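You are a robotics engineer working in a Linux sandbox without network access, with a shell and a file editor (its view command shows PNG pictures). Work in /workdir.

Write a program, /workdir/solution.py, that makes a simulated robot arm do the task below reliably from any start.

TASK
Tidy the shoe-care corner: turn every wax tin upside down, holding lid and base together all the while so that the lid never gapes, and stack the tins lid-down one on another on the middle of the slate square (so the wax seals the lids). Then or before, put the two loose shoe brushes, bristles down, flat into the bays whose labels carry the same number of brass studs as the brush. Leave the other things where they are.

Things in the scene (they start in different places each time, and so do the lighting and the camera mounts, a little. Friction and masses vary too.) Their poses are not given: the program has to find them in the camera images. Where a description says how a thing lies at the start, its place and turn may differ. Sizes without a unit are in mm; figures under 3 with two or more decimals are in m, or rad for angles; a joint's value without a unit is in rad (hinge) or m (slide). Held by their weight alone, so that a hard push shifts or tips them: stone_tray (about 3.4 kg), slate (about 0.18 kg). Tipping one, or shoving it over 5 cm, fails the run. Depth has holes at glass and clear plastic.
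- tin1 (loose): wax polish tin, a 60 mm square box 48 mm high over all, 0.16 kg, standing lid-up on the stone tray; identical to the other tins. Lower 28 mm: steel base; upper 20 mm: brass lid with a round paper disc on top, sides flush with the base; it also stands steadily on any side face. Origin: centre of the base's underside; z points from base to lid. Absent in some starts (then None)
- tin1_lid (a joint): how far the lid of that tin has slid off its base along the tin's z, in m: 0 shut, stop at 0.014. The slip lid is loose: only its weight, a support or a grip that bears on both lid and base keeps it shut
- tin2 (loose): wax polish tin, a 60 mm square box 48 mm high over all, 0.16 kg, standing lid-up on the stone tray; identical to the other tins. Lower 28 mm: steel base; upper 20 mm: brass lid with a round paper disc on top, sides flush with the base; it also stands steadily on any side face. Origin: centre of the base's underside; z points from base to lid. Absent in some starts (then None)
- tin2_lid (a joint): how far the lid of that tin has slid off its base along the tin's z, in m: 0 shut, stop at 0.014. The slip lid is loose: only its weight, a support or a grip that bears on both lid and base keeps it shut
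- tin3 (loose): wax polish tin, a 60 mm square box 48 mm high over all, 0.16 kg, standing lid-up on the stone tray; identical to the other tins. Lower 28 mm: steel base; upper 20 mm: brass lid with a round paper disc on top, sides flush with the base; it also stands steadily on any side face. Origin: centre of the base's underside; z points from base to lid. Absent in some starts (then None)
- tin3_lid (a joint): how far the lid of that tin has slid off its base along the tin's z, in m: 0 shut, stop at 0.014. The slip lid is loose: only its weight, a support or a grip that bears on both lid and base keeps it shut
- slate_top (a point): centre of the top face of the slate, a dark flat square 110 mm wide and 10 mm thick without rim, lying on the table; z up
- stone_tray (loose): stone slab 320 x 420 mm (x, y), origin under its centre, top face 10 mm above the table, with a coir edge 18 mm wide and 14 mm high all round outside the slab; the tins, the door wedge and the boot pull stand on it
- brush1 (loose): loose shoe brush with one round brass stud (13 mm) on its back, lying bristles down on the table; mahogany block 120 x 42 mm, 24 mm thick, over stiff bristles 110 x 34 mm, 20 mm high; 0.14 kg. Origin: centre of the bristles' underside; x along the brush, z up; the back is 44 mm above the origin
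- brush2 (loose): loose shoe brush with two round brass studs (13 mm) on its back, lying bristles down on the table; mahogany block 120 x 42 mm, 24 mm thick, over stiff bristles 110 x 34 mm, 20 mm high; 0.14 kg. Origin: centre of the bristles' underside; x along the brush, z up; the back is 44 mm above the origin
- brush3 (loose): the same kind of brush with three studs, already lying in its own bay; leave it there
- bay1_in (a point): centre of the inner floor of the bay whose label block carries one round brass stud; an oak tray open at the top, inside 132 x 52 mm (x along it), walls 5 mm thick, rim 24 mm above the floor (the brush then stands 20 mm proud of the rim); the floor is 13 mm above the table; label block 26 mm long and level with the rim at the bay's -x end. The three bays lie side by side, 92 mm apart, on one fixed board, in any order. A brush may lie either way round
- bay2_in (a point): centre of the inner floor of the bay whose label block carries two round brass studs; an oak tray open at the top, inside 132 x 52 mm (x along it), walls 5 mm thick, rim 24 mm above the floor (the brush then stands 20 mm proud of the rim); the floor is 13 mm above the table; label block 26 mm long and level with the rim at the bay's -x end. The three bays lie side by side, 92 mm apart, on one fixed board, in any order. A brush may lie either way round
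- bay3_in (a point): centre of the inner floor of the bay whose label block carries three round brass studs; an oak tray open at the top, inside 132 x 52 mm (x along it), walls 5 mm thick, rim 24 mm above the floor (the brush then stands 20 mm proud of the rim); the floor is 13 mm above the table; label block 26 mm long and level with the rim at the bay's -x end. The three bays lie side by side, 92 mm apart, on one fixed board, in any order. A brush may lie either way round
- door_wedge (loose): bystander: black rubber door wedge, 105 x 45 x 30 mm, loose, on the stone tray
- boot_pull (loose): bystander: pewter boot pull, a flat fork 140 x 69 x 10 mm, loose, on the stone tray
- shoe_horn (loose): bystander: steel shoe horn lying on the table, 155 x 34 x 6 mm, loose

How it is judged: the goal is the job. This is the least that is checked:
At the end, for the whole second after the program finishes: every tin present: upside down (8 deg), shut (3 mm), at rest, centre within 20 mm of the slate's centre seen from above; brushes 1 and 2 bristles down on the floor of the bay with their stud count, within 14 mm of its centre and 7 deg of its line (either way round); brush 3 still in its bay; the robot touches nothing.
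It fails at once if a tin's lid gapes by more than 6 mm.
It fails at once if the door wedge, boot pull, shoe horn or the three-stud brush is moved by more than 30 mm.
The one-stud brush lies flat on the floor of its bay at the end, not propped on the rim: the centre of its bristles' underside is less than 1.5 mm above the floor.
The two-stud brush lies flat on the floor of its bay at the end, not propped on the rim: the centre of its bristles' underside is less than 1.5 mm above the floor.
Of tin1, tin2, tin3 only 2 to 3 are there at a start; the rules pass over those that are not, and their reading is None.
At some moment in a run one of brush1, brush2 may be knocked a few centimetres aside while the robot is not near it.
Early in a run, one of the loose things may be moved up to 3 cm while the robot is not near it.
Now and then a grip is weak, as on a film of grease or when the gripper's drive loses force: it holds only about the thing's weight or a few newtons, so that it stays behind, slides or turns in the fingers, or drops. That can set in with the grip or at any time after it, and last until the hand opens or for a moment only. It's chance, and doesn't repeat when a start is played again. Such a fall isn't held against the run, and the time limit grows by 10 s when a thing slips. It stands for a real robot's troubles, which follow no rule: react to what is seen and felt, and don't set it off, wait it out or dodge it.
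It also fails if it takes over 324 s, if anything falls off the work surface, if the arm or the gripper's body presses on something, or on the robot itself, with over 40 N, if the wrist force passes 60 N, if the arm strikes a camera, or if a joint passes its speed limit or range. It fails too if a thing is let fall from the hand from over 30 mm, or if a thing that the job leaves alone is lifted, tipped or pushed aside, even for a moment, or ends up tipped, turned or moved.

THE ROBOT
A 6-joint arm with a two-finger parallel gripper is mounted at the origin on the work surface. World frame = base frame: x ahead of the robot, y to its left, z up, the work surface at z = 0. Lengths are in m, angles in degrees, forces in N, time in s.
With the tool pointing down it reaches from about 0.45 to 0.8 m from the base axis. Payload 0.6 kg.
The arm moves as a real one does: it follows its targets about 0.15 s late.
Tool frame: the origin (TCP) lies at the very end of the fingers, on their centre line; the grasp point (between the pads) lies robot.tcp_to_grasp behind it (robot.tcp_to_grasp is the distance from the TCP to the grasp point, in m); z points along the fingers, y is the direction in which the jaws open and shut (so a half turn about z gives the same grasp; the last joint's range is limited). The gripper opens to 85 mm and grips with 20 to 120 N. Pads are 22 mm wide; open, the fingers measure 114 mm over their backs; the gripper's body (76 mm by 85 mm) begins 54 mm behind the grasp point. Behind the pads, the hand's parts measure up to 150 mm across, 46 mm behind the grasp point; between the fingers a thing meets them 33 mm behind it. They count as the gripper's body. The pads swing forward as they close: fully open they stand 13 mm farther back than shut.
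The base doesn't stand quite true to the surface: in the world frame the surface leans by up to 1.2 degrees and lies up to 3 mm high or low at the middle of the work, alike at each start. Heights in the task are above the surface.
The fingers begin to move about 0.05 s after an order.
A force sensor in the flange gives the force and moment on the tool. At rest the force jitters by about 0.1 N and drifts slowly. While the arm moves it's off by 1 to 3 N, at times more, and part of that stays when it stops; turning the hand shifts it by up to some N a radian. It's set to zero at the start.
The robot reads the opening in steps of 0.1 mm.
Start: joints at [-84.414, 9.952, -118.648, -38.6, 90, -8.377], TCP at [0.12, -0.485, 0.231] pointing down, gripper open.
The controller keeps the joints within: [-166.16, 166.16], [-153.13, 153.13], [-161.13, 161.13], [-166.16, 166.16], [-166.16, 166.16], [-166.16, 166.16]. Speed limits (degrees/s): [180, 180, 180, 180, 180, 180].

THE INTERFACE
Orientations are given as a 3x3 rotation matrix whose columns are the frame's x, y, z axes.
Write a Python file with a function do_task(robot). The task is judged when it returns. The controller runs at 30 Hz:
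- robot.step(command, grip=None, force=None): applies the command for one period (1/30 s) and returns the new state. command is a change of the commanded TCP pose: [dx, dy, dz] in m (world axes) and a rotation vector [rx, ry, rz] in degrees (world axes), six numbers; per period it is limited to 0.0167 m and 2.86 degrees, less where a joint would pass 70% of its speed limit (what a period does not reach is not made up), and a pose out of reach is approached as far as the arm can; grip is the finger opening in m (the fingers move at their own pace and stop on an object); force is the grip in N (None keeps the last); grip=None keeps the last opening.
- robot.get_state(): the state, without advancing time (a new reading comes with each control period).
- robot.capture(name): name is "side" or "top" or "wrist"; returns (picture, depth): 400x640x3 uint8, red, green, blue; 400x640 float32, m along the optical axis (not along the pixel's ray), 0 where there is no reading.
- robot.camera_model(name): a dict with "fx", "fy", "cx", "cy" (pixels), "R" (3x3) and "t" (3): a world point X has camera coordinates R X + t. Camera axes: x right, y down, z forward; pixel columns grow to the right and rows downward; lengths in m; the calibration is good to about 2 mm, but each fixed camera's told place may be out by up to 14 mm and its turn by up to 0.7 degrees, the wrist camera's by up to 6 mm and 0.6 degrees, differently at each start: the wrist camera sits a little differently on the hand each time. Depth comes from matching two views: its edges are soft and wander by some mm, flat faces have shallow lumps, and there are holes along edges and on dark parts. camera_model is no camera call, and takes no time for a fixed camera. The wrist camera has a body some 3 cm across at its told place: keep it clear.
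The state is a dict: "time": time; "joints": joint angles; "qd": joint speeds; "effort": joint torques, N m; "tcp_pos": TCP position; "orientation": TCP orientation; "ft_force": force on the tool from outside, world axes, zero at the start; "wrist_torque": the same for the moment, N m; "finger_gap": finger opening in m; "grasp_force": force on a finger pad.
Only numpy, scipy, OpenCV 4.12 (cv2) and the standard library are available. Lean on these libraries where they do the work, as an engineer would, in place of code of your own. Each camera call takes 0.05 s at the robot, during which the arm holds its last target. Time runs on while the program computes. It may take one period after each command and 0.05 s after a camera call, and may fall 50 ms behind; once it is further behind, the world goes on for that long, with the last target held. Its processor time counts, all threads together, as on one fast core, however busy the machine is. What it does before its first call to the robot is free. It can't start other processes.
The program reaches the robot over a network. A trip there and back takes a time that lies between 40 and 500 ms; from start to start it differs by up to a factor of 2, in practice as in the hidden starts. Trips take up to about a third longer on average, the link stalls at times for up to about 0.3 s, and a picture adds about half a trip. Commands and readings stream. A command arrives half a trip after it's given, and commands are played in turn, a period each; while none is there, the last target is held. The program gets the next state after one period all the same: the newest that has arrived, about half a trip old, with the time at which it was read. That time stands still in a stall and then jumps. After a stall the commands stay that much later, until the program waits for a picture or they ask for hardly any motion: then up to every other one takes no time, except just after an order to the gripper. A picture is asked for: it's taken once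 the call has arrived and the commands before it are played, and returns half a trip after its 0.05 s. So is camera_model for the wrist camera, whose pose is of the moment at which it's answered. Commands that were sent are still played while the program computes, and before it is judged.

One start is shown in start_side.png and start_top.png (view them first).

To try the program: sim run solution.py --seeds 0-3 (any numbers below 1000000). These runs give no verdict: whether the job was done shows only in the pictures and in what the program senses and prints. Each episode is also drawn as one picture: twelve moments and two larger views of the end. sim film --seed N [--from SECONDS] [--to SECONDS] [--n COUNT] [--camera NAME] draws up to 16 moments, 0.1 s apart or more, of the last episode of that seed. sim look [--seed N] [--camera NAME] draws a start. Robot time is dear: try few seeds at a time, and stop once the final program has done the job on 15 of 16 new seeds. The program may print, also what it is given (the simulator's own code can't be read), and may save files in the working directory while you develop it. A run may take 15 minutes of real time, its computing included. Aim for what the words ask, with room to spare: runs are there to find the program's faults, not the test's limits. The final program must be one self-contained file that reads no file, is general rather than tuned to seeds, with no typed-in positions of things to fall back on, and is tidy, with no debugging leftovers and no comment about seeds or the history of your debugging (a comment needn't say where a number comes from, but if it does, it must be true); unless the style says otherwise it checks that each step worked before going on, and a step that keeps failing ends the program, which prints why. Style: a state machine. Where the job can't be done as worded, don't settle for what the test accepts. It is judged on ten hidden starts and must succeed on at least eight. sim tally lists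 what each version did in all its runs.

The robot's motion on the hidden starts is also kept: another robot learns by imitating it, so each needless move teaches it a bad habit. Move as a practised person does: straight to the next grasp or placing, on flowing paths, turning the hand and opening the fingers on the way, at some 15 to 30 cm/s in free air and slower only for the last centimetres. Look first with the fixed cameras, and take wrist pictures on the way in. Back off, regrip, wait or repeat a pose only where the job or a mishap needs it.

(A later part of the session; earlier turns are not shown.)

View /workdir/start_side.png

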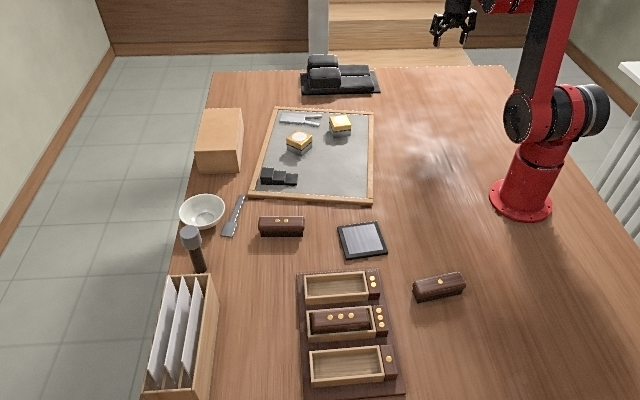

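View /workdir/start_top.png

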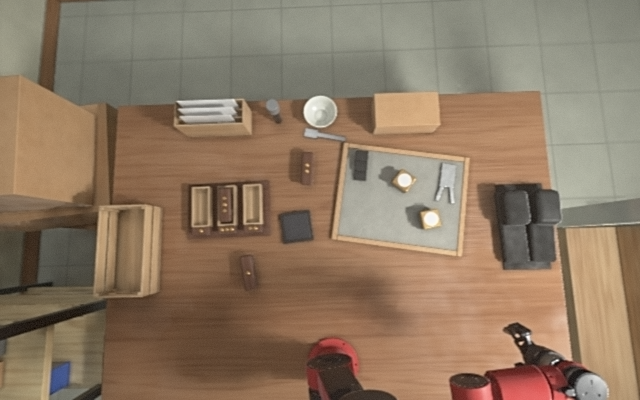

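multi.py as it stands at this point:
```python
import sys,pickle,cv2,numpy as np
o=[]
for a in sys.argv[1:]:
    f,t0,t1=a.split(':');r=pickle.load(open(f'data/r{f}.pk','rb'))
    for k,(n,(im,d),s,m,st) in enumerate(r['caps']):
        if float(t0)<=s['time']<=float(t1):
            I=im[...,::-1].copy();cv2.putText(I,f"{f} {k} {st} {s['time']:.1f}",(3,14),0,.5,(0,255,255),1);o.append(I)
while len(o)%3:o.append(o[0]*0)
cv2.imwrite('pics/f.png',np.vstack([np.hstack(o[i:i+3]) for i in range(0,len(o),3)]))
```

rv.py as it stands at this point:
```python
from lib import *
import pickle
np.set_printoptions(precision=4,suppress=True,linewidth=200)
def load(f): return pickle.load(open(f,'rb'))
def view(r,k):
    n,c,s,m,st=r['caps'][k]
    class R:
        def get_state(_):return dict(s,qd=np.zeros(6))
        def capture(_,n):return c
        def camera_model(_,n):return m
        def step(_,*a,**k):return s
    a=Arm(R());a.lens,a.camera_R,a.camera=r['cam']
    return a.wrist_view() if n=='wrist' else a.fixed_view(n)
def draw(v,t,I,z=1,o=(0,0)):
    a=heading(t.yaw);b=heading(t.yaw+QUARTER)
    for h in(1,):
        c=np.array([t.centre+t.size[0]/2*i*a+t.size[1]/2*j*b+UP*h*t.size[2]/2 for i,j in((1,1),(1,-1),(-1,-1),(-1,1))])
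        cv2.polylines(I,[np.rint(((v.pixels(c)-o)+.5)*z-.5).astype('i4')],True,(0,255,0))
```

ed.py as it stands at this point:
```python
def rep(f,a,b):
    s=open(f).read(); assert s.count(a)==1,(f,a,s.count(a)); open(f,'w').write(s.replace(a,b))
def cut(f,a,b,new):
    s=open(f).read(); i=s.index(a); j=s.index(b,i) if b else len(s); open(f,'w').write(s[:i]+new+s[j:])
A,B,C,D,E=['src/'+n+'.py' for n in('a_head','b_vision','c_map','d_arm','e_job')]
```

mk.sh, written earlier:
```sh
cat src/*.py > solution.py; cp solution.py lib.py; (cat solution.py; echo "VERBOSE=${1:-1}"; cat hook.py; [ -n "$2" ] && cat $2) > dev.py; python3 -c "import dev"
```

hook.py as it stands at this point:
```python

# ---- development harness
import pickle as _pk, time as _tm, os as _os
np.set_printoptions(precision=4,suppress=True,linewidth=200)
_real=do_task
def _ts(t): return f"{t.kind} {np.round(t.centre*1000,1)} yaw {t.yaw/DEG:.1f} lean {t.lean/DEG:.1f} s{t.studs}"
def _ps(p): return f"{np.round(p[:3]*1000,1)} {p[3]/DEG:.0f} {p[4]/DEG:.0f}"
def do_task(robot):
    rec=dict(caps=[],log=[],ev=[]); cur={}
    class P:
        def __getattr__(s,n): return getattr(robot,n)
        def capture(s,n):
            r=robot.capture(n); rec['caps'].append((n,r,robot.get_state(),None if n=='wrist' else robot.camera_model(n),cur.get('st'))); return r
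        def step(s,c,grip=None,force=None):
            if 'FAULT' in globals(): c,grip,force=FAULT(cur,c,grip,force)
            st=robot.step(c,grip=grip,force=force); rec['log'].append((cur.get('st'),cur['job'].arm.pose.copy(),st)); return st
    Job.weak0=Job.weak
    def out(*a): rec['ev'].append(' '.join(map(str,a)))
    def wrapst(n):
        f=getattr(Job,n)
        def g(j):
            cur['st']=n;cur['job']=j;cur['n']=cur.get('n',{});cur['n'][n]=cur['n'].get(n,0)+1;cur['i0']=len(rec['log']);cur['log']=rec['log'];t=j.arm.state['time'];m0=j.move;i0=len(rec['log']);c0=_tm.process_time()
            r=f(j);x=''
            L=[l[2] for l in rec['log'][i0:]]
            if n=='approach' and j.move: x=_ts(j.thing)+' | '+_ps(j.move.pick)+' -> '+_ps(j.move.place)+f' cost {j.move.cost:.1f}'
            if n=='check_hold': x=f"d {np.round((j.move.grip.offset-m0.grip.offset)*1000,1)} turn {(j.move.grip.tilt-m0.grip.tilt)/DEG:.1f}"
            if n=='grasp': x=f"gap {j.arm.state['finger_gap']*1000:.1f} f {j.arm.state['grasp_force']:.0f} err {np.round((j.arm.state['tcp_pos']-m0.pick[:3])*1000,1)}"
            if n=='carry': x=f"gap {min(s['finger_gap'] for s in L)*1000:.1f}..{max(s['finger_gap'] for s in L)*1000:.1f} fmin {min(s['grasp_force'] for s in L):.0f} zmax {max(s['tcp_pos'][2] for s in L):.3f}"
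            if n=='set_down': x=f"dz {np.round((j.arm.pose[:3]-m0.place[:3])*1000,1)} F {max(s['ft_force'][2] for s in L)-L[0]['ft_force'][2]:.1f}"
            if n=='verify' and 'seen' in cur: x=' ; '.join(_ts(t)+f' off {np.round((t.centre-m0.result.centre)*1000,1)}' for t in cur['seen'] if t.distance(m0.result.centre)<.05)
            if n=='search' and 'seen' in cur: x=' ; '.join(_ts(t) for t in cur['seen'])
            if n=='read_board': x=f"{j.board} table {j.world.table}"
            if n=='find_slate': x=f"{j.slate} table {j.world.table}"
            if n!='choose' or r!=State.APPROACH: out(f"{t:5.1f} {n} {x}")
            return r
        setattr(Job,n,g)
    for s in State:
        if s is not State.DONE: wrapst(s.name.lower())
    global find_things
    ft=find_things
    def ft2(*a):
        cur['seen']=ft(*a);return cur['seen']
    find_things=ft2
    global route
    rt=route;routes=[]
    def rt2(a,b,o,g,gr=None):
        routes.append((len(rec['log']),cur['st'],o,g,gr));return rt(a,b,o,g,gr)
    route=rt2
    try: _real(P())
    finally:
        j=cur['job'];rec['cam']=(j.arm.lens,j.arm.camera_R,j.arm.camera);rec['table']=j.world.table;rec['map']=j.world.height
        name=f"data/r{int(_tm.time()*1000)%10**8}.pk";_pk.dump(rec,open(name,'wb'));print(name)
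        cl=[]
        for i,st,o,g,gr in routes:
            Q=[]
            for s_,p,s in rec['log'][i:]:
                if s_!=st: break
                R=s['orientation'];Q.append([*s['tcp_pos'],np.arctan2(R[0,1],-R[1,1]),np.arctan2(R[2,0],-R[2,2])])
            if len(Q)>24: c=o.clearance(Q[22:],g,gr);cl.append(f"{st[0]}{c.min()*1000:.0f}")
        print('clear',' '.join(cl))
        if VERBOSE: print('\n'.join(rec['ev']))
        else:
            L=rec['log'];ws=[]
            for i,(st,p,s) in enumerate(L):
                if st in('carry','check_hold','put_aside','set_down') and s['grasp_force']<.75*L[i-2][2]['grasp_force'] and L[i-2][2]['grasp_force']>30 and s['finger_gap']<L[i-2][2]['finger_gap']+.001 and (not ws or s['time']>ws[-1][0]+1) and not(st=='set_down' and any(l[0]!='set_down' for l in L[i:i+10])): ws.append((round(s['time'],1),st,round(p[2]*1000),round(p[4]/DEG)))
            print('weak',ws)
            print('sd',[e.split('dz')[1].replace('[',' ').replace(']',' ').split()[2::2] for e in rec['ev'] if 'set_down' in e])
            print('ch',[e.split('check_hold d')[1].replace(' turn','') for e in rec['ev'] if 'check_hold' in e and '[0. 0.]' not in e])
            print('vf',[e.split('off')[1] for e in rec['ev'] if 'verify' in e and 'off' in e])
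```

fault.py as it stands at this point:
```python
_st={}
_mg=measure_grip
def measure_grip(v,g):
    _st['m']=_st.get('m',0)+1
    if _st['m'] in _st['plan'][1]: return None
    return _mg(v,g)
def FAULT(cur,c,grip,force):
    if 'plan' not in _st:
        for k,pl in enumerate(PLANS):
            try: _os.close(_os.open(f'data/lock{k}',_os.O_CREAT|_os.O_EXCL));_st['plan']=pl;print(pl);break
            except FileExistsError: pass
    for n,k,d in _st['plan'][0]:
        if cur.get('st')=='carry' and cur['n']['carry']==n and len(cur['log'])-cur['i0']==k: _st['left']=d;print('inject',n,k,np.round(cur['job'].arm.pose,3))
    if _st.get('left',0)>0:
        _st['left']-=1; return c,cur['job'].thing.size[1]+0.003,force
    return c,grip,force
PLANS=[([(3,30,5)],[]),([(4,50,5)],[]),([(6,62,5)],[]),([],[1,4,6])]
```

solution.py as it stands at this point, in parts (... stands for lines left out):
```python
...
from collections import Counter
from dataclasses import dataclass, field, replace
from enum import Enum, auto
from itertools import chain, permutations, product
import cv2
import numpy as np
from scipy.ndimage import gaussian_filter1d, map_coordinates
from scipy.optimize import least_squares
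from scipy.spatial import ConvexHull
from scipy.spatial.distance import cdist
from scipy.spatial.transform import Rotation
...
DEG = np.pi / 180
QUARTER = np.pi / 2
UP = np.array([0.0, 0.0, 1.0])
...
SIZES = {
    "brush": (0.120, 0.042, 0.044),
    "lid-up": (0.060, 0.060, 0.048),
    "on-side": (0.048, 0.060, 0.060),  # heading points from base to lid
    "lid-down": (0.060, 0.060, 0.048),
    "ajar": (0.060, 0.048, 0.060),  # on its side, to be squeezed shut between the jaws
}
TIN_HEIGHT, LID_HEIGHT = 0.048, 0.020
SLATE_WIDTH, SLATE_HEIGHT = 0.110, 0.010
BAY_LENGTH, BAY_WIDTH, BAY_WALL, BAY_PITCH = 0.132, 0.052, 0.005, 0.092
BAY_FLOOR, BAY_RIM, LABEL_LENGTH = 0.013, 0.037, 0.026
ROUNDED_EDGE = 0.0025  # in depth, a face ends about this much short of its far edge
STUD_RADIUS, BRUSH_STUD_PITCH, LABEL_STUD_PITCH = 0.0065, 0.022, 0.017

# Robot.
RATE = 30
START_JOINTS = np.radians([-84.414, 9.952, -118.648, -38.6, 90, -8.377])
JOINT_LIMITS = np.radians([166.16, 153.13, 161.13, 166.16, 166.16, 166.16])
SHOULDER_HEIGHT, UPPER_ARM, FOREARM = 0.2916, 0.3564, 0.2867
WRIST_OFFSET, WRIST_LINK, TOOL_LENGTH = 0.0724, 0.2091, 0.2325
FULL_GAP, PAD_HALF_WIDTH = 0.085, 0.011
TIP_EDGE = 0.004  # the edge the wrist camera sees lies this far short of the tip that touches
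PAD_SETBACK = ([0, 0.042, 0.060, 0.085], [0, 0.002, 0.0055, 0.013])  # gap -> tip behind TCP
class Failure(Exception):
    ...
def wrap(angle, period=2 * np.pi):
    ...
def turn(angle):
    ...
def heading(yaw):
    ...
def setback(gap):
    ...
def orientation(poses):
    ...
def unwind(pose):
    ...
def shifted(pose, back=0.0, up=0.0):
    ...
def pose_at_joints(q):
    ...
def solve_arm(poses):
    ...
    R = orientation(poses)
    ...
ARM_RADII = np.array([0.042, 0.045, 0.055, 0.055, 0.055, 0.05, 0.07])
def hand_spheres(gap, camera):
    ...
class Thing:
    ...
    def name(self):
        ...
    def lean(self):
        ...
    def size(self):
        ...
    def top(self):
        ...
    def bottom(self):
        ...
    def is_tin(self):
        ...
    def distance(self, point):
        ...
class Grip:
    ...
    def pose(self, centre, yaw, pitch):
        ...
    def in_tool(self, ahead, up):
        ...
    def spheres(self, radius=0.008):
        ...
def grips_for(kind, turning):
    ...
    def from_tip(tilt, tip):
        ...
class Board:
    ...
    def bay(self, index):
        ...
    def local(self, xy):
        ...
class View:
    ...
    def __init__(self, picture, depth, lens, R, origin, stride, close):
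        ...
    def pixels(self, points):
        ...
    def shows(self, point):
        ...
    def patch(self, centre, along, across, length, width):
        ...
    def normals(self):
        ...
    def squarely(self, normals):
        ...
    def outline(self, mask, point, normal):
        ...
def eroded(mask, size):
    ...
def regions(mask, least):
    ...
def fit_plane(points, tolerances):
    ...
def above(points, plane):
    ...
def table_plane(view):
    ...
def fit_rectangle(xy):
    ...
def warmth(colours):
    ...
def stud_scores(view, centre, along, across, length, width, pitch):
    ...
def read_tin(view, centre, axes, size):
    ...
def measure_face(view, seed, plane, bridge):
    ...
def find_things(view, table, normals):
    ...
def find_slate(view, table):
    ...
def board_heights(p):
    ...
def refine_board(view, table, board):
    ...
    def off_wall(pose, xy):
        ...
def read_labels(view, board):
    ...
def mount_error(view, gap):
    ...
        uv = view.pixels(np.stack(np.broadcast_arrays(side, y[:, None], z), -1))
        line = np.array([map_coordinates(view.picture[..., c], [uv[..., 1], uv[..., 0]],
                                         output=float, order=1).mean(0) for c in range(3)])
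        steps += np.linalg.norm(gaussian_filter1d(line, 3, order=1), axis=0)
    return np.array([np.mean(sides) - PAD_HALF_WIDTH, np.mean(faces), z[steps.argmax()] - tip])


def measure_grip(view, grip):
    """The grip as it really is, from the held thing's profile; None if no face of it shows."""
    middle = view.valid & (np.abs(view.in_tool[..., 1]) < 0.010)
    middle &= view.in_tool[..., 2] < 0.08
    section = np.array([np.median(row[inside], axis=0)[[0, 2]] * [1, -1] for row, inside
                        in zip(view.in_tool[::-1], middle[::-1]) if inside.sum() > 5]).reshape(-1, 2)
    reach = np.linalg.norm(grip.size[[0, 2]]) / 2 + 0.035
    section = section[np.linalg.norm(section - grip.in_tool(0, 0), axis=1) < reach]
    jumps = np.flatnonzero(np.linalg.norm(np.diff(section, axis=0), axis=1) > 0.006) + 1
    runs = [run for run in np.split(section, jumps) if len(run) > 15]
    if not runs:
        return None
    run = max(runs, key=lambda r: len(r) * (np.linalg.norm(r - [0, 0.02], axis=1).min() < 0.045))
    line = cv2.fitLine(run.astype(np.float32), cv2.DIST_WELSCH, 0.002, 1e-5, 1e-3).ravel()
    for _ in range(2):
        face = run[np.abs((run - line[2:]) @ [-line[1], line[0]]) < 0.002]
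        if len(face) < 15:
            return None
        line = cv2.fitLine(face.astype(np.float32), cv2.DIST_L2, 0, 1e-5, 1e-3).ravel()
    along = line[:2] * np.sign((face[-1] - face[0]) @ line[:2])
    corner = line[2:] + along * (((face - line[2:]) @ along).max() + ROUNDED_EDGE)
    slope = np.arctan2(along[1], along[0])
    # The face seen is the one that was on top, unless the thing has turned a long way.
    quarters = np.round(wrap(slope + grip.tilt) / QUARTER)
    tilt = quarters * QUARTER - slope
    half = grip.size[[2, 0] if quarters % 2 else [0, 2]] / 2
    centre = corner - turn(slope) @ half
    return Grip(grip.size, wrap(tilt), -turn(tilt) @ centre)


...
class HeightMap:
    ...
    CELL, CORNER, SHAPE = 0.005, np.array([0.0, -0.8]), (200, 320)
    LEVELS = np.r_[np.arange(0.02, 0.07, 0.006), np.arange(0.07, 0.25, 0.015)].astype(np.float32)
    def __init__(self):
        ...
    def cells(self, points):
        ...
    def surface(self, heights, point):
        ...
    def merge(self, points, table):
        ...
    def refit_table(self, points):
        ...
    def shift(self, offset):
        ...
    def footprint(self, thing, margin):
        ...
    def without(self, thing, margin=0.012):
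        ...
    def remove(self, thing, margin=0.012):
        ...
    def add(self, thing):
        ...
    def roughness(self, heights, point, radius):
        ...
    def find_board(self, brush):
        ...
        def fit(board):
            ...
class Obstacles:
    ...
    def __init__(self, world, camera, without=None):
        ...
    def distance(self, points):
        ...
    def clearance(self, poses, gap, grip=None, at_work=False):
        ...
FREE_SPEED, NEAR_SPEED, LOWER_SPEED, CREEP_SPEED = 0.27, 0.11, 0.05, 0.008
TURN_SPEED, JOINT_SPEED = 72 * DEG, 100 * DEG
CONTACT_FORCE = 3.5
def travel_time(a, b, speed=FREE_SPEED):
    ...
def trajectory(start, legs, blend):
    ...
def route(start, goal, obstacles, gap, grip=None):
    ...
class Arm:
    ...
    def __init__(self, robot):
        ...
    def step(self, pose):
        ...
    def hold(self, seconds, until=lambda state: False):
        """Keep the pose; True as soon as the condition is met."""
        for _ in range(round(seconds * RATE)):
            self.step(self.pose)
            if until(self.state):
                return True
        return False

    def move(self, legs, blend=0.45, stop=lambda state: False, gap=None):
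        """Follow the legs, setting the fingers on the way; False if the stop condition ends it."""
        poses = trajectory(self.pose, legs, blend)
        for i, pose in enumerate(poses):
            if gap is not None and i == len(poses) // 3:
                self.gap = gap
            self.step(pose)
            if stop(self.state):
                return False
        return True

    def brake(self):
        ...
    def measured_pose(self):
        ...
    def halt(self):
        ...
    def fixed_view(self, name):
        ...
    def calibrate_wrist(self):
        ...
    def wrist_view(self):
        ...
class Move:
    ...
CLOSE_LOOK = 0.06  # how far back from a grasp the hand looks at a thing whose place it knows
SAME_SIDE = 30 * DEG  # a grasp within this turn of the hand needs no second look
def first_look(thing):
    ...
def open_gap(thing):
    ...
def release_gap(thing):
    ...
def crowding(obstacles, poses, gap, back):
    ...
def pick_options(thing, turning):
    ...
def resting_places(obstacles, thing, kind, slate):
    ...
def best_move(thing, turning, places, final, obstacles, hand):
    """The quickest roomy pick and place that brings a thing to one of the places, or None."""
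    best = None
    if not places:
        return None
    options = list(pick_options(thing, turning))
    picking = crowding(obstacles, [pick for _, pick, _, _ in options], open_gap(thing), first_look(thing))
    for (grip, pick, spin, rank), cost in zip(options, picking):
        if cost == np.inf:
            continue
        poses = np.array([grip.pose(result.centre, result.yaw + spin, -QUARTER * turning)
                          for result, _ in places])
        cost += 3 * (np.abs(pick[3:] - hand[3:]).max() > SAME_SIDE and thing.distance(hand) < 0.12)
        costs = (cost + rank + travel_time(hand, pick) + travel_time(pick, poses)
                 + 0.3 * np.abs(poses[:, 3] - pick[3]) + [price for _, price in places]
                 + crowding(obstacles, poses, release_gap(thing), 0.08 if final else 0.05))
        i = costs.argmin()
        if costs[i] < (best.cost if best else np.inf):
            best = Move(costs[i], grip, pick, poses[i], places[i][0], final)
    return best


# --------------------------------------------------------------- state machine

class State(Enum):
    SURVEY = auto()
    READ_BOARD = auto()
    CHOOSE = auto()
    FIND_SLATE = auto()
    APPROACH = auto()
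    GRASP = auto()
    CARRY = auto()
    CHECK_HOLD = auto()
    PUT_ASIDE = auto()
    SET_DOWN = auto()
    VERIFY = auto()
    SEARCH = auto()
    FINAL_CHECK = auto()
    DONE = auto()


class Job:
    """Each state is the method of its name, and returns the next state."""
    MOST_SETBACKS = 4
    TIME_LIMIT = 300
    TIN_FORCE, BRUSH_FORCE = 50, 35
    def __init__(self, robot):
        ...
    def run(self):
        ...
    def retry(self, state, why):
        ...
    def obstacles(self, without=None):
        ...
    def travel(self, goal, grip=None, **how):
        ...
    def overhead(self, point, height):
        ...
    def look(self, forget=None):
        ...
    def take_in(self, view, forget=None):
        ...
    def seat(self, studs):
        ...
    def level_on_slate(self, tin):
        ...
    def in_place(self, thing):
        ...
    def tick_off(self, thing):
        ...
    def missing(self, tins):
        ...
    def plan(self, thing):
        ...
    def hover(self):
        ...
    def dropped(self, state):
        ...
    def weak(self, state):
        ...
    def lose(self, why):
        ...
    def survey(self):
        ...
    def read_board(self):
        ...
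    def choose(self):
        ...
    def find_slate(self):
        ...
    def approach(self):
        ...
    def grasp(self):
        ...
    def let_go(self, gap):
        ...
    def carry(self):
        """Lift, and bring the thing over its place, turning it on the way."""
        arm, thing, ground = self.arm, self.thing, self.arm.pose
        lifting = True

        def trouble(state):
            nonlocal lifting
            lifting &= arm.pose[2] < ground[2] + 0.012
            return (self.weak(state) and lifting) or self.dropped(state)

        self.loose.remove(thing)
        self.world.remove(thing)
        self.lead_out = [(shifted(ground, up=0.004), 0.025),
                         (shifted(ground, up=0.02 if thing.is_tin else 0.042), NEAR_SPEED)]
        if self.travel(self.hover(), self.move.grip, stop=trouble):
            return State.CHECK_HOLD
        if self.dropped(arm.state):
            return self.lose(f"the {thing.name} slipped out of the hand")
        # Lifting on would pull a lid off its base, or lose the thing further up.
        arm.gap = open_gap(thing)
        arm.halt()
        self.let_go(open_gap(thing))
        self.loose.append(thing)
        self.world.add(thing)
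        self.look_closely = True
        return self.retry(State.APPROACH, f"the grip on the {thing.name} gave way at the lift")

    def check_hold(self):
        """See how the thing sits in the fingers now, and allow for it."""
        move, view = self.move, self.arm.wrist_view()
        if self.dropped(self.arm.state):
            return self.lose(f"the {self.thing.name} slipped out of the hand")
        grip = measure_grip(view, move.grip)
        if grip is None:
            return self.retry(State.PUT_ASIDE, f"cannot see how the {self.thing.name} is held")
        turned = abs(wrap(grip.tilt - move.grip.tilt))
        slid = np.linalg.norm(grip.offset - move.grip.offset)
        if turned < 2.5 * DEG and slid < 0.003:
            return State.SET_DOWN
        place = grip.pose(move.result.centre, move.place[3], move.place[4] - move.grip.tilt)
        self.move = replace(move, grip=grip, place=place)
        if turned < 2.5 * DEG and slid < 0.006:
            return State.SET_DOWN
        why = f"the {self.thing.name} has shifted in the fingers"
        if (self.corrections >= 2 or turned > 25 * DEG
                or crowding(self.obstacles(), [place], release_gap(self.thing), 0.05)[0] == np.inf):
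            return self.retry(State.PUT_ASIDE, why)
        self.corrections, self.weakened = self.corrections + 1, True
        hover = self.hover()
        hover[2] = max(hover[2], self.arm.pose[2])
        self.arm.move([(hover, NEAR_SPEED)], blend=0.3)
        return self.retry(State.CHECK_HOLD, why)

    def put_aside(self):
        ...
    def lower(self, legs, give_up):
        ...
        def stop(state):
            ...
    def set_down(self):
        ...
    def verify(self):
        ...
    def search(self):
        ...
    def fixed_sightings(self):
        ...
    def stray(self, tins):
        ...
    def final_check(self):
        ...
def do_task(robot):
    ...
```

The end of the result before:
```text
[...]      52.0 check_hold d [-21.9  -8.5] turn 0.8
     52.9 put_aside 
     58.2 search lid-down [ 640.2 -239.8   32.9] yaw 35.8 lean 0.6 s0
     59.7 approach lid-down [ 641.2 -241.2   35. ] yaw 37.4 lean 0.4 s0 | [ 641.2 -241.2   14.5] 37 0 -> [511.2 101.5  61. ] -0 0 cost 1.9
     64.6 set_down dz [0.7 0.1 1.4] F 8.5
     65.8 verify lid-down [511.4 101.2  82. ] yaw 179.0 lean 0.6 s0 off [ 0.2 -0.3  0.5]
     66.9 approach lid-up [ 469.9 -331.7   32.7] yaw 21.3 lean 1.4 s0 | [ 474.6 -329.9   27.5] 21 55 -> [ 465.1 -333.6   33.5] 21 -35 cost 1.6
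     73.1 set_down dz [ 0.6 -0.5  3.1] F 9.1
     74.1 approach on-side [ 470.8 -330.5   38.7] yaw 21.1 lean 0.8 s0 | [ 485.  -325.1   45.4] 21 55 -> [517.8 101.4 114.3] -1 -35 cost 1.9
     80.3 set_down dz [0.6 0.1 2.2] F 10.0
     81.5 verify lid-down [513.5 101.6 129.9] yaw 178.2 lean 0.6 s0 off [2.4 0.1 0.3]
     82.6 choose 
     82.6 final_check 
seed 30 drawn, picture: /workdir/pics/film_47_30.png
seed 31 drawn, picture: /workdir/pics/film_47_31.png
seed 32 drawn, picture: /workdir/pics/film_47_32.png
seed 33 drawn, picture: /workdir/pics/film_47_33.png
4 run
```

```bash
cd /workdir; python3 multi.py 16195312:35:63; python3 - <<'E'
from rv import *
r=load('data/r16195312.pk');L=r['log']
F=np.array([s['ft_force'] for _,_,s in L]);i=np.abs(F[:,2]).argmax()
for st,p,s in L[i-22:i+6]: print(st,round(s['time'],2),(p[:3]*1e3).round(1),(s['tcp_pos']*1000).round(1),round(p[4]*57.3),round(s['finger_gap']*1e3,1),round(s['grasp_force']),s['ft_force'].round(1))
k=[k for k,c in enumerate(r['caps']) if c[4]=='check_hold' and c[2]['time']>48][0];v=view(r,k)
m=v.valid&(abs(v.in_tool[...,1])<.01)&(v.in_tool[...,2]<.08)
print((np.array([np.median(a[b],0)[[0,2]] for a,b in zip(v.in_tool[::-1],m[::-1]) if b.sum()>5])[::3]*1e3).round().astype(int).tolist())
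E
```

View /workdir/pics/f.png

```text
carry 34.94 [563.1 -14.6  62.7] [566.1 -46.2  68.1] -10 59.3 60 [-2.5 -2.8 -0.6]
carry 34.98 [562.4  -7.7  61.2] [565.2 -39.2  66.6] -11 59.3 60 [-1.7 -2.4 -0.6]
carry 35.01 [561.7  -0.8  59.8] [564.4 -32.2  65. ] -13 59.3 60 [-0.7 -3.8 -1.3]
carry 35.04 [561.    6.2  58.3] [563.6 -25.3  63.5] -15 59.3 60 [ 0.  -2.8 -2. ]
carry 35.08 [560.3  13.2  56.8] [562.8 -18.4  62. ] -17 59.3 60 [-0.7 -2.5 -1.7]
carry 35.11 [559.6  20.3  55.3] [562.  -11.5  60.8] -19 59.3 60 [-2.6 -4.3 -2.1]
carry 35.14 [558.9  27.6  53.7] [561.6  -4.8  59.7] -20 62.2 0 [-1.6 -3.  -0.4]
carry 35.17 [558.1  34.9  52.1] [561.4   2.   58.8] -22 62.9 0 [-2.  -2.8  0.8]
carry 35.21 [557.4  42.3  50.3] [561.1   7.8  57.7] -24 63.0 1 [ -1.2 -11.7   1.8]
carry 35.24 [556.6  49.6  48.5] [560.8  15.1  56.5] -26 63.0 0 [-1.1 -5.2  0.2]
carry 35.27 [555.9  56.8  46.7] [559.9  22.7  54.8] -28 63.0 0 [-2.6 -3.1 -1. ]
carry 35.31 [555.3  63.5  44.9] [559.1  29.5  53.1] -30 59.6 10 [-3.  -0.3  9.6]
carry 35.34 [554.7  69.4  43.2] [560.7  33.5  53.9] -31 57.0 51 [ -4.6 -12.7  14.4]
carry 35.38 [554.2  74.4  41.7] [562.8  40.6  54.2] -32 56.6 52 [ -0.2 -10.   20.2]
carry 35.41 [553.8  78.3  40.5] [563.4  45.7  53.8] -33 56.6 55 [ -3.5 -14.6  32.5]
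carry 35.44 [553.5  81.1  39.6] [564.8  51.8  54.1] -34 56.6 54 [ -2.7 -12.6  32.4]
carry 35.48 [553.3  83.   39.1] [565.8  56.9  53.9] -35 56.6 56 [ -3.3 -16.5  42.7]
carry 35.51 [553.2  84.   38.7] [566.7  61.5  54. ] -35 56.6 56 [ -4.4 -14.5  44.8]
carry 35.54 [553.2  84.5  38.6] [567.5  65.2  54. ] -35 56.6 57 [ -4.4 -16.3  49.3]
carry 35.58 [553.2  84.6  38.5] [568.   68.2  54. ] -35 56.6 57 [ -3.7 -17.7  51.9]
check_hold 35.61 [553.2  84.6  38.5] [568.3  70.5  54. ] -35 56.6 58 [ -3.7 -19.3  55. ]
check_hold 35.64 [553.2  84.6  38.5] [568.5  72.2  54. ] -35 56.6 58 [ -3.7 -19.1  55.2]
check_hold 35.67 [553.2  84.6  38.5] [568.6  73.3  54. ] -35 56.6 58 [ -3.6 -19.6  56. ]
check_hold 35.83 [553.2  84.6  38.5] [568.4  75.4  54.2] -35 56.6 57 [ -2.9 -19.   55.5]
check_hold 35.87 [553.2  84.6  38.5] [568.4  75.5  54.2] -35 56.6 57 [ -2.6 -19.4  55.6]
check_hold 35.9 [553.2  84.6  38.5] [568.4  75.6  54.2] -35 56.6 57 [ -2.8 -19.1  55.1]
check_hold 35.93 [553.2  84.6  38.5] [568.4  75.6  54.2] -35 56.6 57 [ -2.7 -19.   55.4]
check_hold 35.97 [553.2  84.6  38.5] [568.4  75.7  54.2] -35 56.6 57 [ -2.8 -19.3  55.2]
[[-8, -43], [-6, -43], [-4, -43], [-2, -42], [0, -43], [2, -43], [4, -43], [6, -43], [8, -43], [10, -43], [12, -43], [14, -43], [16, -42], [18, -43], [20, -43], [22, -43], [23, -43], [25, -43], [27, -42], [28, -42], [29, -39], [29, -36], [29, -32], [29, -29], [29, -26], [29, -22], [29, -18], [29, -12], [29, -8], [29, -3], [25, 14], [24, 23], [26, 23], [29, 23], [32, 23], [34, 23], [37, 23], [39, 23], [41, 23], [44, 23], [46, 23], [48, 23], [51, 23], [53, 23], [55, 24], [57, 30], [58, 33], [61, 33], [63, 33], [65, 33], [68, 33], [70, 33], [72, 33], [74, 33], [77, 31], [79, 25], [81, 25], [84, 25], [86, 25], [88, 25], [90, 26], [92, 25], [94, 25], [96, 25], [98, 25], [100, 25], [101, 25]]
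```

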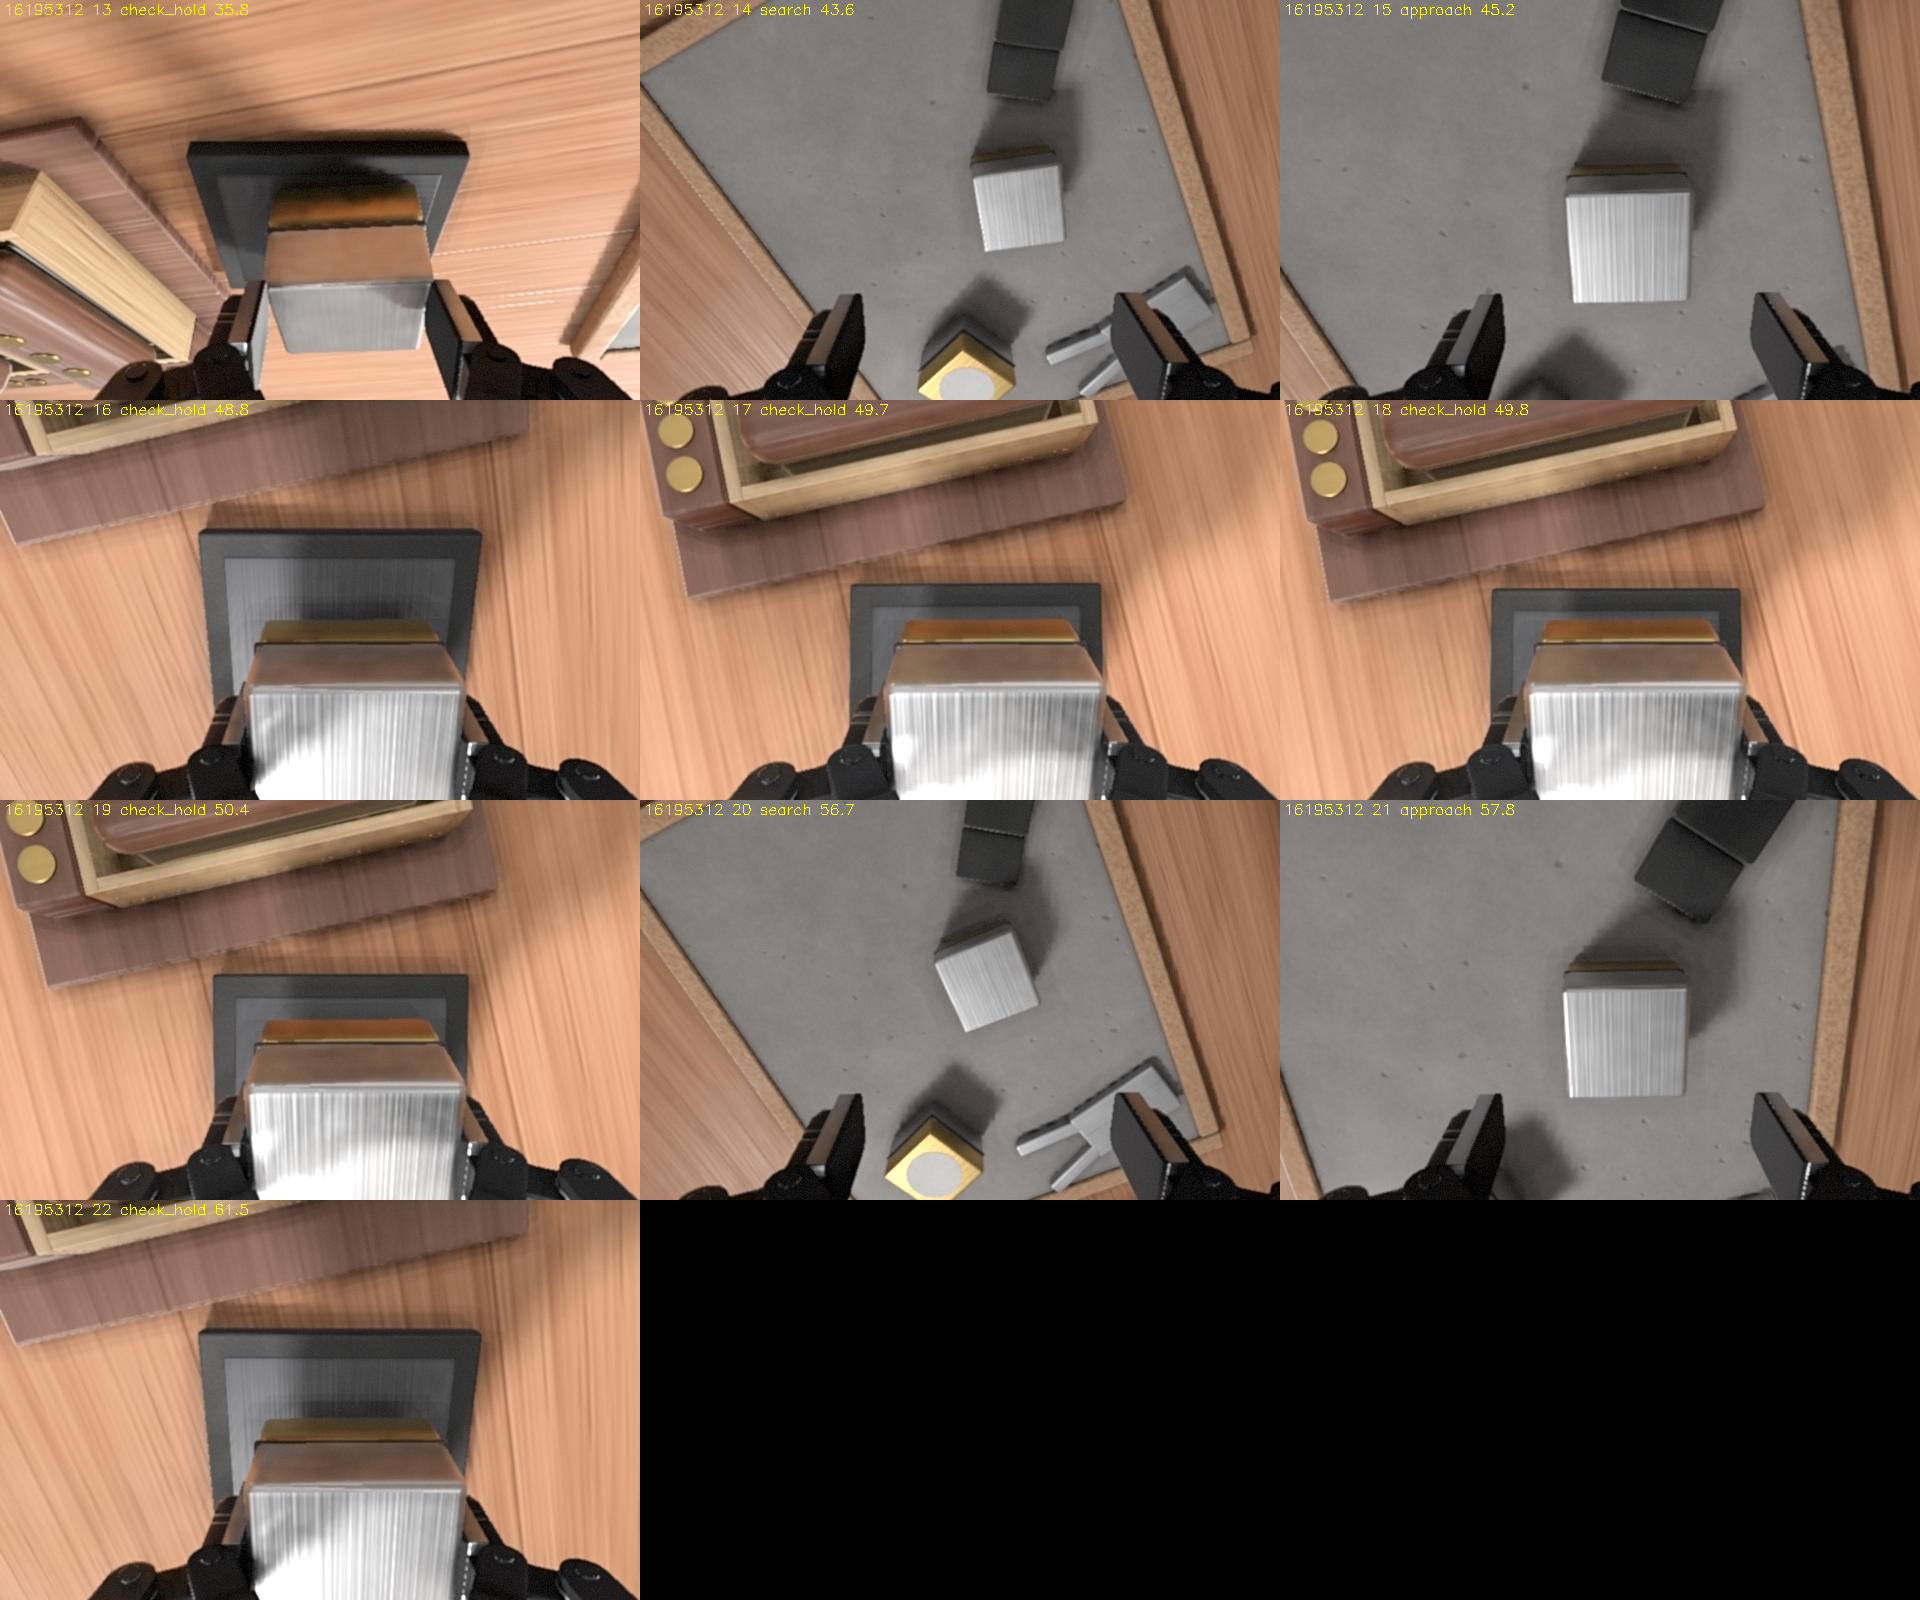

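```bash
cd /workdir; cat > p11.py <<'E'
from ed import *
cut(B,'    runs = [run for run','    along = line[:2]','''    runs = [run for run in np.split(section, jumps) if len(run) > 15]
    if not runs:
        return None
    run = min(runs, key=lambda r: np.linalg.norm(r - [0, 0.024], axis=1).min())  # nearest the pads

    def line_through(points):
        return cv2.fitLine(points.astype(np.float32), cv2.DIST_L2, 0, 1e-5, 1e-3).ravel()

    def on_line(line):
        return run[np.abs((run - line[2:]) @ [-line[1], line[0]]) < 0.0015]

    face = max((on_line(line_through(run[i:i + 15])) for i in range(0, len(run) - 14, 4)), key=len)
    if len(face) < 15:
        return None
    face = on_line(line_through(face))
    line = line_through(face)
''')
rep(D,'''stop=lambda state: False, gap=None):
        """Follow the legs, setting the fingers on the way; False if the stop condition ends it."""''','''stop=lambda state: False, gap=None, floor=lambda: -np.inf):
        """Follow the legs, setting the fingers on the way and easing up to the floor height
        if they run below it; False if the stop condition ends the move."""''')
rep(D,'''                self.gap = gap
            self.step(pose)''','''                self.gap = gap
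            pose[2] = max(pose[2], min(floor(), self.pose[2] + 0.003))
            self.step(pose)''')
rep(E,'''        lifting = True

        def trouble(state):
            nonlocal lifting
            lifting &= arm.pose[2] < ground[2] + 0.012
''','''        hover, lifting, load = self.hover(), True, arm.state["ft_force"][2]

        def floor():  # a thing that has slipped may hang lower
            return hover[2] + 0.025 if self.weakened and not lifting else -np.inf

        def trouble(state):
            nonlocal lifting, load
            lifting &= arm.pose[2] < ground[2] + 0.012
            load += 0.1 * (state["ft_force"][2] - load)
            self.weakened |= not lifting and state["ft_force"][2] - load > 8
''')
rep(E,'self.travel(self.hover(), self.move.grip, stop=trouble)','self.travel(hover, self.move.grip, stop=trouble, floor=floor)')
rep(E,'''        if (self.corrections >= 2 or turned > 25 * DEG
''','''        if (self.corrections >= 2 or turned > 25 * DEG or slid > 0.03
''')
rep(E,'return self.retry(State.CHECK_HOLD, why)','return self.retry(State.CHECK_HOLD if turned > 5 * DEG else State.SET_DOWN, why)')
rep(E,'MOST_SETBACKS = 4','MOST_SETBACKS = 5')
rep('hook.py',"routes.append((len(rec['log']),cur['st'],o,g,gr))","o.height=o.height.copy();routes.append((len(rec['log']),cur['st'],o,g,gr))")
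E
python3 p11.py; sh mk.sh 0; cat > t11.py <<'E'
from rv import *
import glob
r=load('data/r16195312.pk')
for k in(13,16,18,19,22):
    g=grips_for('on-side',True)[0] if k==13 else grips_for('lid-down',False)[0];m=measure_grip(view(r,k),g);print(k,m and ((m.offset-g.offset)*1e3,(m.tilt-g.tilt)/DEG))
D=[];B=[]
for f in sorted(glob.glob('data/r159*.pk')+glob.glob('data/r160*.pk')):
    r=load(f);ap=[e for e in r['ev'] if 'approach' in e]
    for k,c in enumerate(r['caps']):
        if c[4]=='check_hold':
            e=[e for e in ap if float(e.split()[0])<c[2]['time']][-1];kind=e.split()[2];tilt=float(e.split('->')[0].split()[-1])
            g=min(grips_for(kind,True),key=lambda g:abs(g.tilt/DEG-tilt));m=measure_grip(view(r,k),g);D.append((kind,*(m.offset-g.offset)*1e3,(m.tilt-g.tilt)/DEG))
    ld=None;b=0
    for st,p,s in r['log']:
        if st!='carry':ld=s['ft_force'][2]
        else: ld+=.1*(s['ft_force'][2]-ld);b=max(b,s['ft_force'][2]-ld)
    B.append(round(b,1))
for k in('brush','lid-up','on-side'):
    a=np.array([d[1:] for d in D if d[0]==k]);print(k,len(a),np.percentile(a,[0,10,50,90,100],axis=0).T.round(1).tolist())
print(B)
E
python3 t11.py
```

```text
13 (array([-35.1235,   8.7504]), np.float64(4.788272061389012))
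16 (array([-0.6099,  1.8744]), np.float64(0.5455118517197732))
18 (array([-0.6814,  1.9413]), np.float64(0.09568133418402515))
19 (array([-0.848 ,  1.9222]), np.float64(0.34463174892062615))
22 (array([-1.4323,  1.5189]), np.float64(0.16471329041087557))
brush 25 [[0.3, 0.6, 2.3, 3.2, 3.6], [-0.3, -0.1, 0.5, 1.3, 1.8], [-0.5, -0.3, -0.0, 0.4, 0.6]]
lid-up 34 [[-5.8, -3.1, -1.4, -0.7, 1.0], [-1.2, -0.6, 0.6, 2.7, 6.1], [-6.3, -0.9, -0.5, -0.1, 0.0]]
on-side 31 [[-2.6, -1.9, -1.0, 0.1, 0.9], [-0.8, 0.2, 0.4, 1.4, 1.7], [-0.8, -0.6, -0.1, 0.2, 0.3]]
[np.float64(3.0), np.float64(3.0), np.float64(4.9), np.float64(3.9), np.float64(4.3), np.float64(5.1), np.float64(7.6), np.float64(2.7), np.float64(3.2), np.float64(9.9), np.float64(2.4), np.float64(3.5)]
```

```bash
cd /workdir; cat > p12.py <<'E'
from ed import *
rep(A,'ROUNDED_EDGE = 0.0025  # in depth, a face ends about this much short of its far edge','ROUNDED_EDGE = {"tin": 0.0015, "brush": 0.0045}  # in depth, a face ends this short of its far edge')
rep(B,'def measure_grip(view, grip):','def measure_grip(view, grip, name):')
rep(B,'+ ROUNDED_EDGE)','+ ROUNDED_EDGE[name])')
rep(E,'measure_grip(view, move.grip)','measure_grip(view, move.grip, self.thing.name)')
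E
python3 p12.py; sed -i 's/def measure_grip(v,g)/def measure_grip(v,g,n)/; s/_mg(v,g)/_mg(v,g,n)/' fault.py; python3 - <<'E'
from rv import *
import glob
for f in sorted(glob.glob('data/r159*.pk')+glob.glob('data/r160*.pk')):
    L=load(f)['log'];last=0
    for i,(st,p,s) in enumerate(L):
        if st!='carry':ld=s['ft_force'][2]
        else:
            ld+=.1*(s['ft_force'][2]-ld)
            if s['ft_force'][2]-ld>7 and i>last+20:
                last=i;print(f)
                for st,p,s in L[i-5:i+5]: print(' ',st,round(s['time'],2),(p[:3]*1e3).round(1),(s['tcp_pos']*1000).round(1),round(p[4]*57.3),round(s['finger_gap']*1e3,1),round(s['grasp_force']),s['ft_force'].round(1))
E
sed -i 's/^PLANS=.*/PLANS=[([(4,50,5)],[]),([(6,45,3)],[]),([(2,48,6)],[]),([(5,40,8)],[])]/' fault.py
rm -f data/lock*; sh mk.sh 0 fault.py; sim run dev.py --seeds 30,34-36 | cut -c1-200
```

```text
data/r16010622.pk
  grasp 7.85 [303.1 354.8  25. ] [303.4 355.   25.5] 0 58.5 0 [-1.6  1.3  0.4]
  grasp 7.88 [303.1 354.8  25. ] [303.4 355.   25.4] 0 53.5 0 [-1.6  1.3  0.1]
  grasp 7.92 [303.1 354.8  25. ] [303.4 355.   25.4] 0 48.5 0 [-1.6  1.3  0.3]
  grasp 7.95 [303.1 354.8  25. ] [303.3 355.3  25.5] 0 43.3 0 [-3.7  4.   0.5]
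  grasp 7.98 [303.1 354.8  25. ] [303.7 355.5  26.1] 0 41.1 38 [-2.1  1.6  0.4]
  carry 8.02 [303.1 354.8  25. ] [303.7 355.5  25.8] 0 41.2 40 [-3.2  0.8  8.8]
  carry 8.05 [303.1 354.8  25. ] [303.7 355.4  25.8] 0 41.1 38 [-1.9  0.7 -0.2]
  carry 8.08 [303.1 354.8  25. ] [303.7 355.4  25.8] 0 41.1 38 [-2.5  0.2  4.2]
  carry 8.12 [303.1 354.8  25.1] [303.7 355.4  25.8] 0 41.1 38 [-2.5  0.4  2.7]
  carry 8.15 [303.1 354.8  25.2] [303.7 355.4  25.8] 0 41.1 38 [-2.7  0.3  3. ]
data/r16059511.pk
  grasp 16.44 [698.   73.   28.3] [698.3  73.   29. ] 0 53.5 0 [ 0.2  1.4 -0.2]
  grasp 16.48 [698.   73.   28.3] [698.3  73.   28.9] 0 48.5 0 [ 0.3  1.  -0.3]
  grasp 16.51 [698.   73.   28.3] [698.3  73.   28.9] 0 43.3 0 [ 0.1  0.9 -0.4]
  grasp 16.54 [698.   73.   28.3] [698.7  73.1  29.5] 0 41.1 38 [-0.7  1.  -1.3]
  carry 16.54 [698.   73.   28.3] [698.7  73.1  29.5] 0 41.1 38 [-0.7  1.  -1.3]
  carry 16.61 [698.   73.   28.3] [698.6  73.   29.1] 0 41.1 40 [-4.   1.7  9.7]
  carry 16.64 [698.   73.   28.4] [698.7  73.1  29.2] 0 41.1 38 [-0.2  1.1 -1.3]
  carry 16.68 [698.   73.   28.4] [698.6  73.1  29.1] 0 41.1 38 [-0.8  0.9  1.3]
  carry 16.71 [698.   73.   28.6] [698.7  73.   29.1] 0 41.1 38 [-0.9  1.2  1.2]
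  carry 16.74 [698.   73.   28.8] [698.7  73.1  29.1] 0 41.1 38 [-0.7  1.   0.4]
seed 30: ran (68.01 s, 0.9 s of it while the program computed)
  peaks (forces smoothed over 0.04 s; joint_speed as a share of its limit): {'wrist_N': 9.44, 'joint_speed': 0.62}
  printed:
    ([(4, 50, 5)], [])
    inject 4 50 [ 0.561  0.007  0.058 -0.054 -0.263]
    35.8 s: the tin has shifted in the fingers
    Done: the brushes lie in their bays and the tins are stacked lid-down on the slate.
    data/r16333290.pk
    clear r148 a110 c8 a84 c18 f96 a37 c14 a24 c17 p-9 s94 a58 c18 a32 c16 a23 c15
    weak []
    sd [['-0.7', '6.5'], ['-0.4', '7.2'], ['2.4', '7.1'], ['0.7', '10.9'], ['2.3', '8.7'], ['-0.1', '8.4']]
    ch [' [-41.7   8.1] 4.3']
    vf [' [-0.8  0.5 -2.3]', ' [-1.   0.5 -1.6]', ' [-0.7  1.1 -0.6]', ' [ 2.9  0.1 -1.2]']
seed 34: ran (39.0 s, 1.62 s of it while the program computed)
  peaks (forces smoothed over 0.04 s; joint_speed as a share of its limit): {'wrist_N': 5.5, 'joint_speed': 0.27}
  printed:
    ([(2, 48, 6)], [])
    inject 2 48 [ 0.592  0.251  0.108 -0.065  0.   ]
    18.6 s: the brush slipped out of the hand
    20.2 s: a brush is missing
    21.7 s: a brush is missing
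    23.8 s: the brush is not where it was
    25.7 s: the brush is not where it was
    27.6 s: the brush is not where it was
    29.5 s: the brush shows no studs to count (it may lie on its side)
    31.3 s: the brush is not where it was
    32.2 s: a brush is missing
    33.1 s: a brush is missing
    34.3 s: a brush is missing
    36.5 s: the brush is not where it was
    37.3 s: a brush is missing
    Stopped: a brush is missing, again and again.
    data/r16314666.pk
    clear r148 a105 c11 a89 c3 s80 s162 s169 s169 s169 a107
    weak []
    sd [['0.4', '8.1']]
    ch []
    vf [' [ 0.3 -0.9 -0.8]']
seed 35: ran (85.33 s, 1.13 s of it while the program computed)
  peaks (forces smoothed over 0.04 s; joint_speed as a share of its limit): {'wrist_N': 12.56, 'joint_speed': 0.61}
  printed:
    ([(5, 40, 8)], [])
    8.2 s: the grip on the brush gave way at the lift
    inject 5 40 [ 0.47  -0.016  0.061  0.444  0.085]
    38.3 s: the tin slipped out of the hand
    66.8 s: the grip on the tin gave way at the lift
    76.2 s: the grip on the tin gave way at the lift
    Done: the brushes lie in their bays and the tins are stacked lid-down on the slate.
    data/r16342827.pk
    clear r149 a107 a51 c9 a88 c13 f93 a38 c15 a23 c17 s90 a60 c15 a31 c16 a24 c17 a35 a25 c16 a23 a26 c14
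    weak [(8.0, 'carry', 26, 0), (37.7, 'carry', 60, 2), (66.6, 'carry', 29, 55), (76.1, 'carry', 48, 55)]
    sd [['0.6', '7.9'], ['0.4', '6.9'], ['3.7', '7.4'], ['0.7', '14.2'], ['2.1', '7.1'], ['1.6', '8.0'], ['3.2', '8.4'], ['1.8', '9.8']]
    ch []
    vf [' [-0.8  0.4 -0.8]', ' [-0.5  0.1 -1.2]', ' [-0.9  0.2  0.4]', ' [1.7 0.3 0.2]', ' [1.7 0.1 0.1]']
seed 36: ran (80.48 s, 1.03 s of it while the program computed)
  peaks (forces smoothed over 0.04 s; joint_speed as a share of its limit): {'wrist_N': 19.69, 'joint_speed': 0.59}
  printed:
    ([(6, 45, 3)], [])
    8.6 s: the grip on the brush gave way at the lift
    33.0 s: the tin has shifted in the fingers
    inject 6 45 [ 0.514 -0.314  0.064  1.251 -0.277]
    51.1 s: the tin has shifted in the fingers
    75.9 s: the tin has shifted in the fingers
    Done: the brushes lie in their bays and the tins are stacked lid-down on the slate.
    data/r16340756.pk
    clear r152 a110 a48 c17 a89 c16 f90 a36 c16 a20 c12 a25 c17 a23 c16 a44 c13 a14 c17
    weak [(8.4, 'carry', 27, 0), (32.3, 'carry', 54, -35), (73.9, 'carry', 91, 33)]
    sd [['-0.1', '9.6'], ['0.2', '8.6'], ['1.4', '8.3'], ['0.8', '11.1'], ['2.4', '7.6'], ['1.5', '7.6'], ['-0.9', '9.1'], ['20.7', '24.1']]
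    ch [' [-4.1 -0.7] -6.7', ' [-23.   3.] 2.3', ' [16.9 -0.1] -5.4']
    vf [' [ 0.   0.  -1.6]', ' [-0.5  0.  -1.8]', ' [ 2.4  0.8 -0.2]', ' [-0.5  0.9 -1.1]', ' [ 5.5  1.  -0.7]']
seed 30 drawn, picture: /workdir/pics/film_51_30.png
seed 34 drawn, picture: /workdir/pics/film_51_34.png
seed 35 drawn, picture: /workdir/pics/film_51_35.png
seed 36 drawn, picture: /workdir/pics/film_51_36.png
4 run
```

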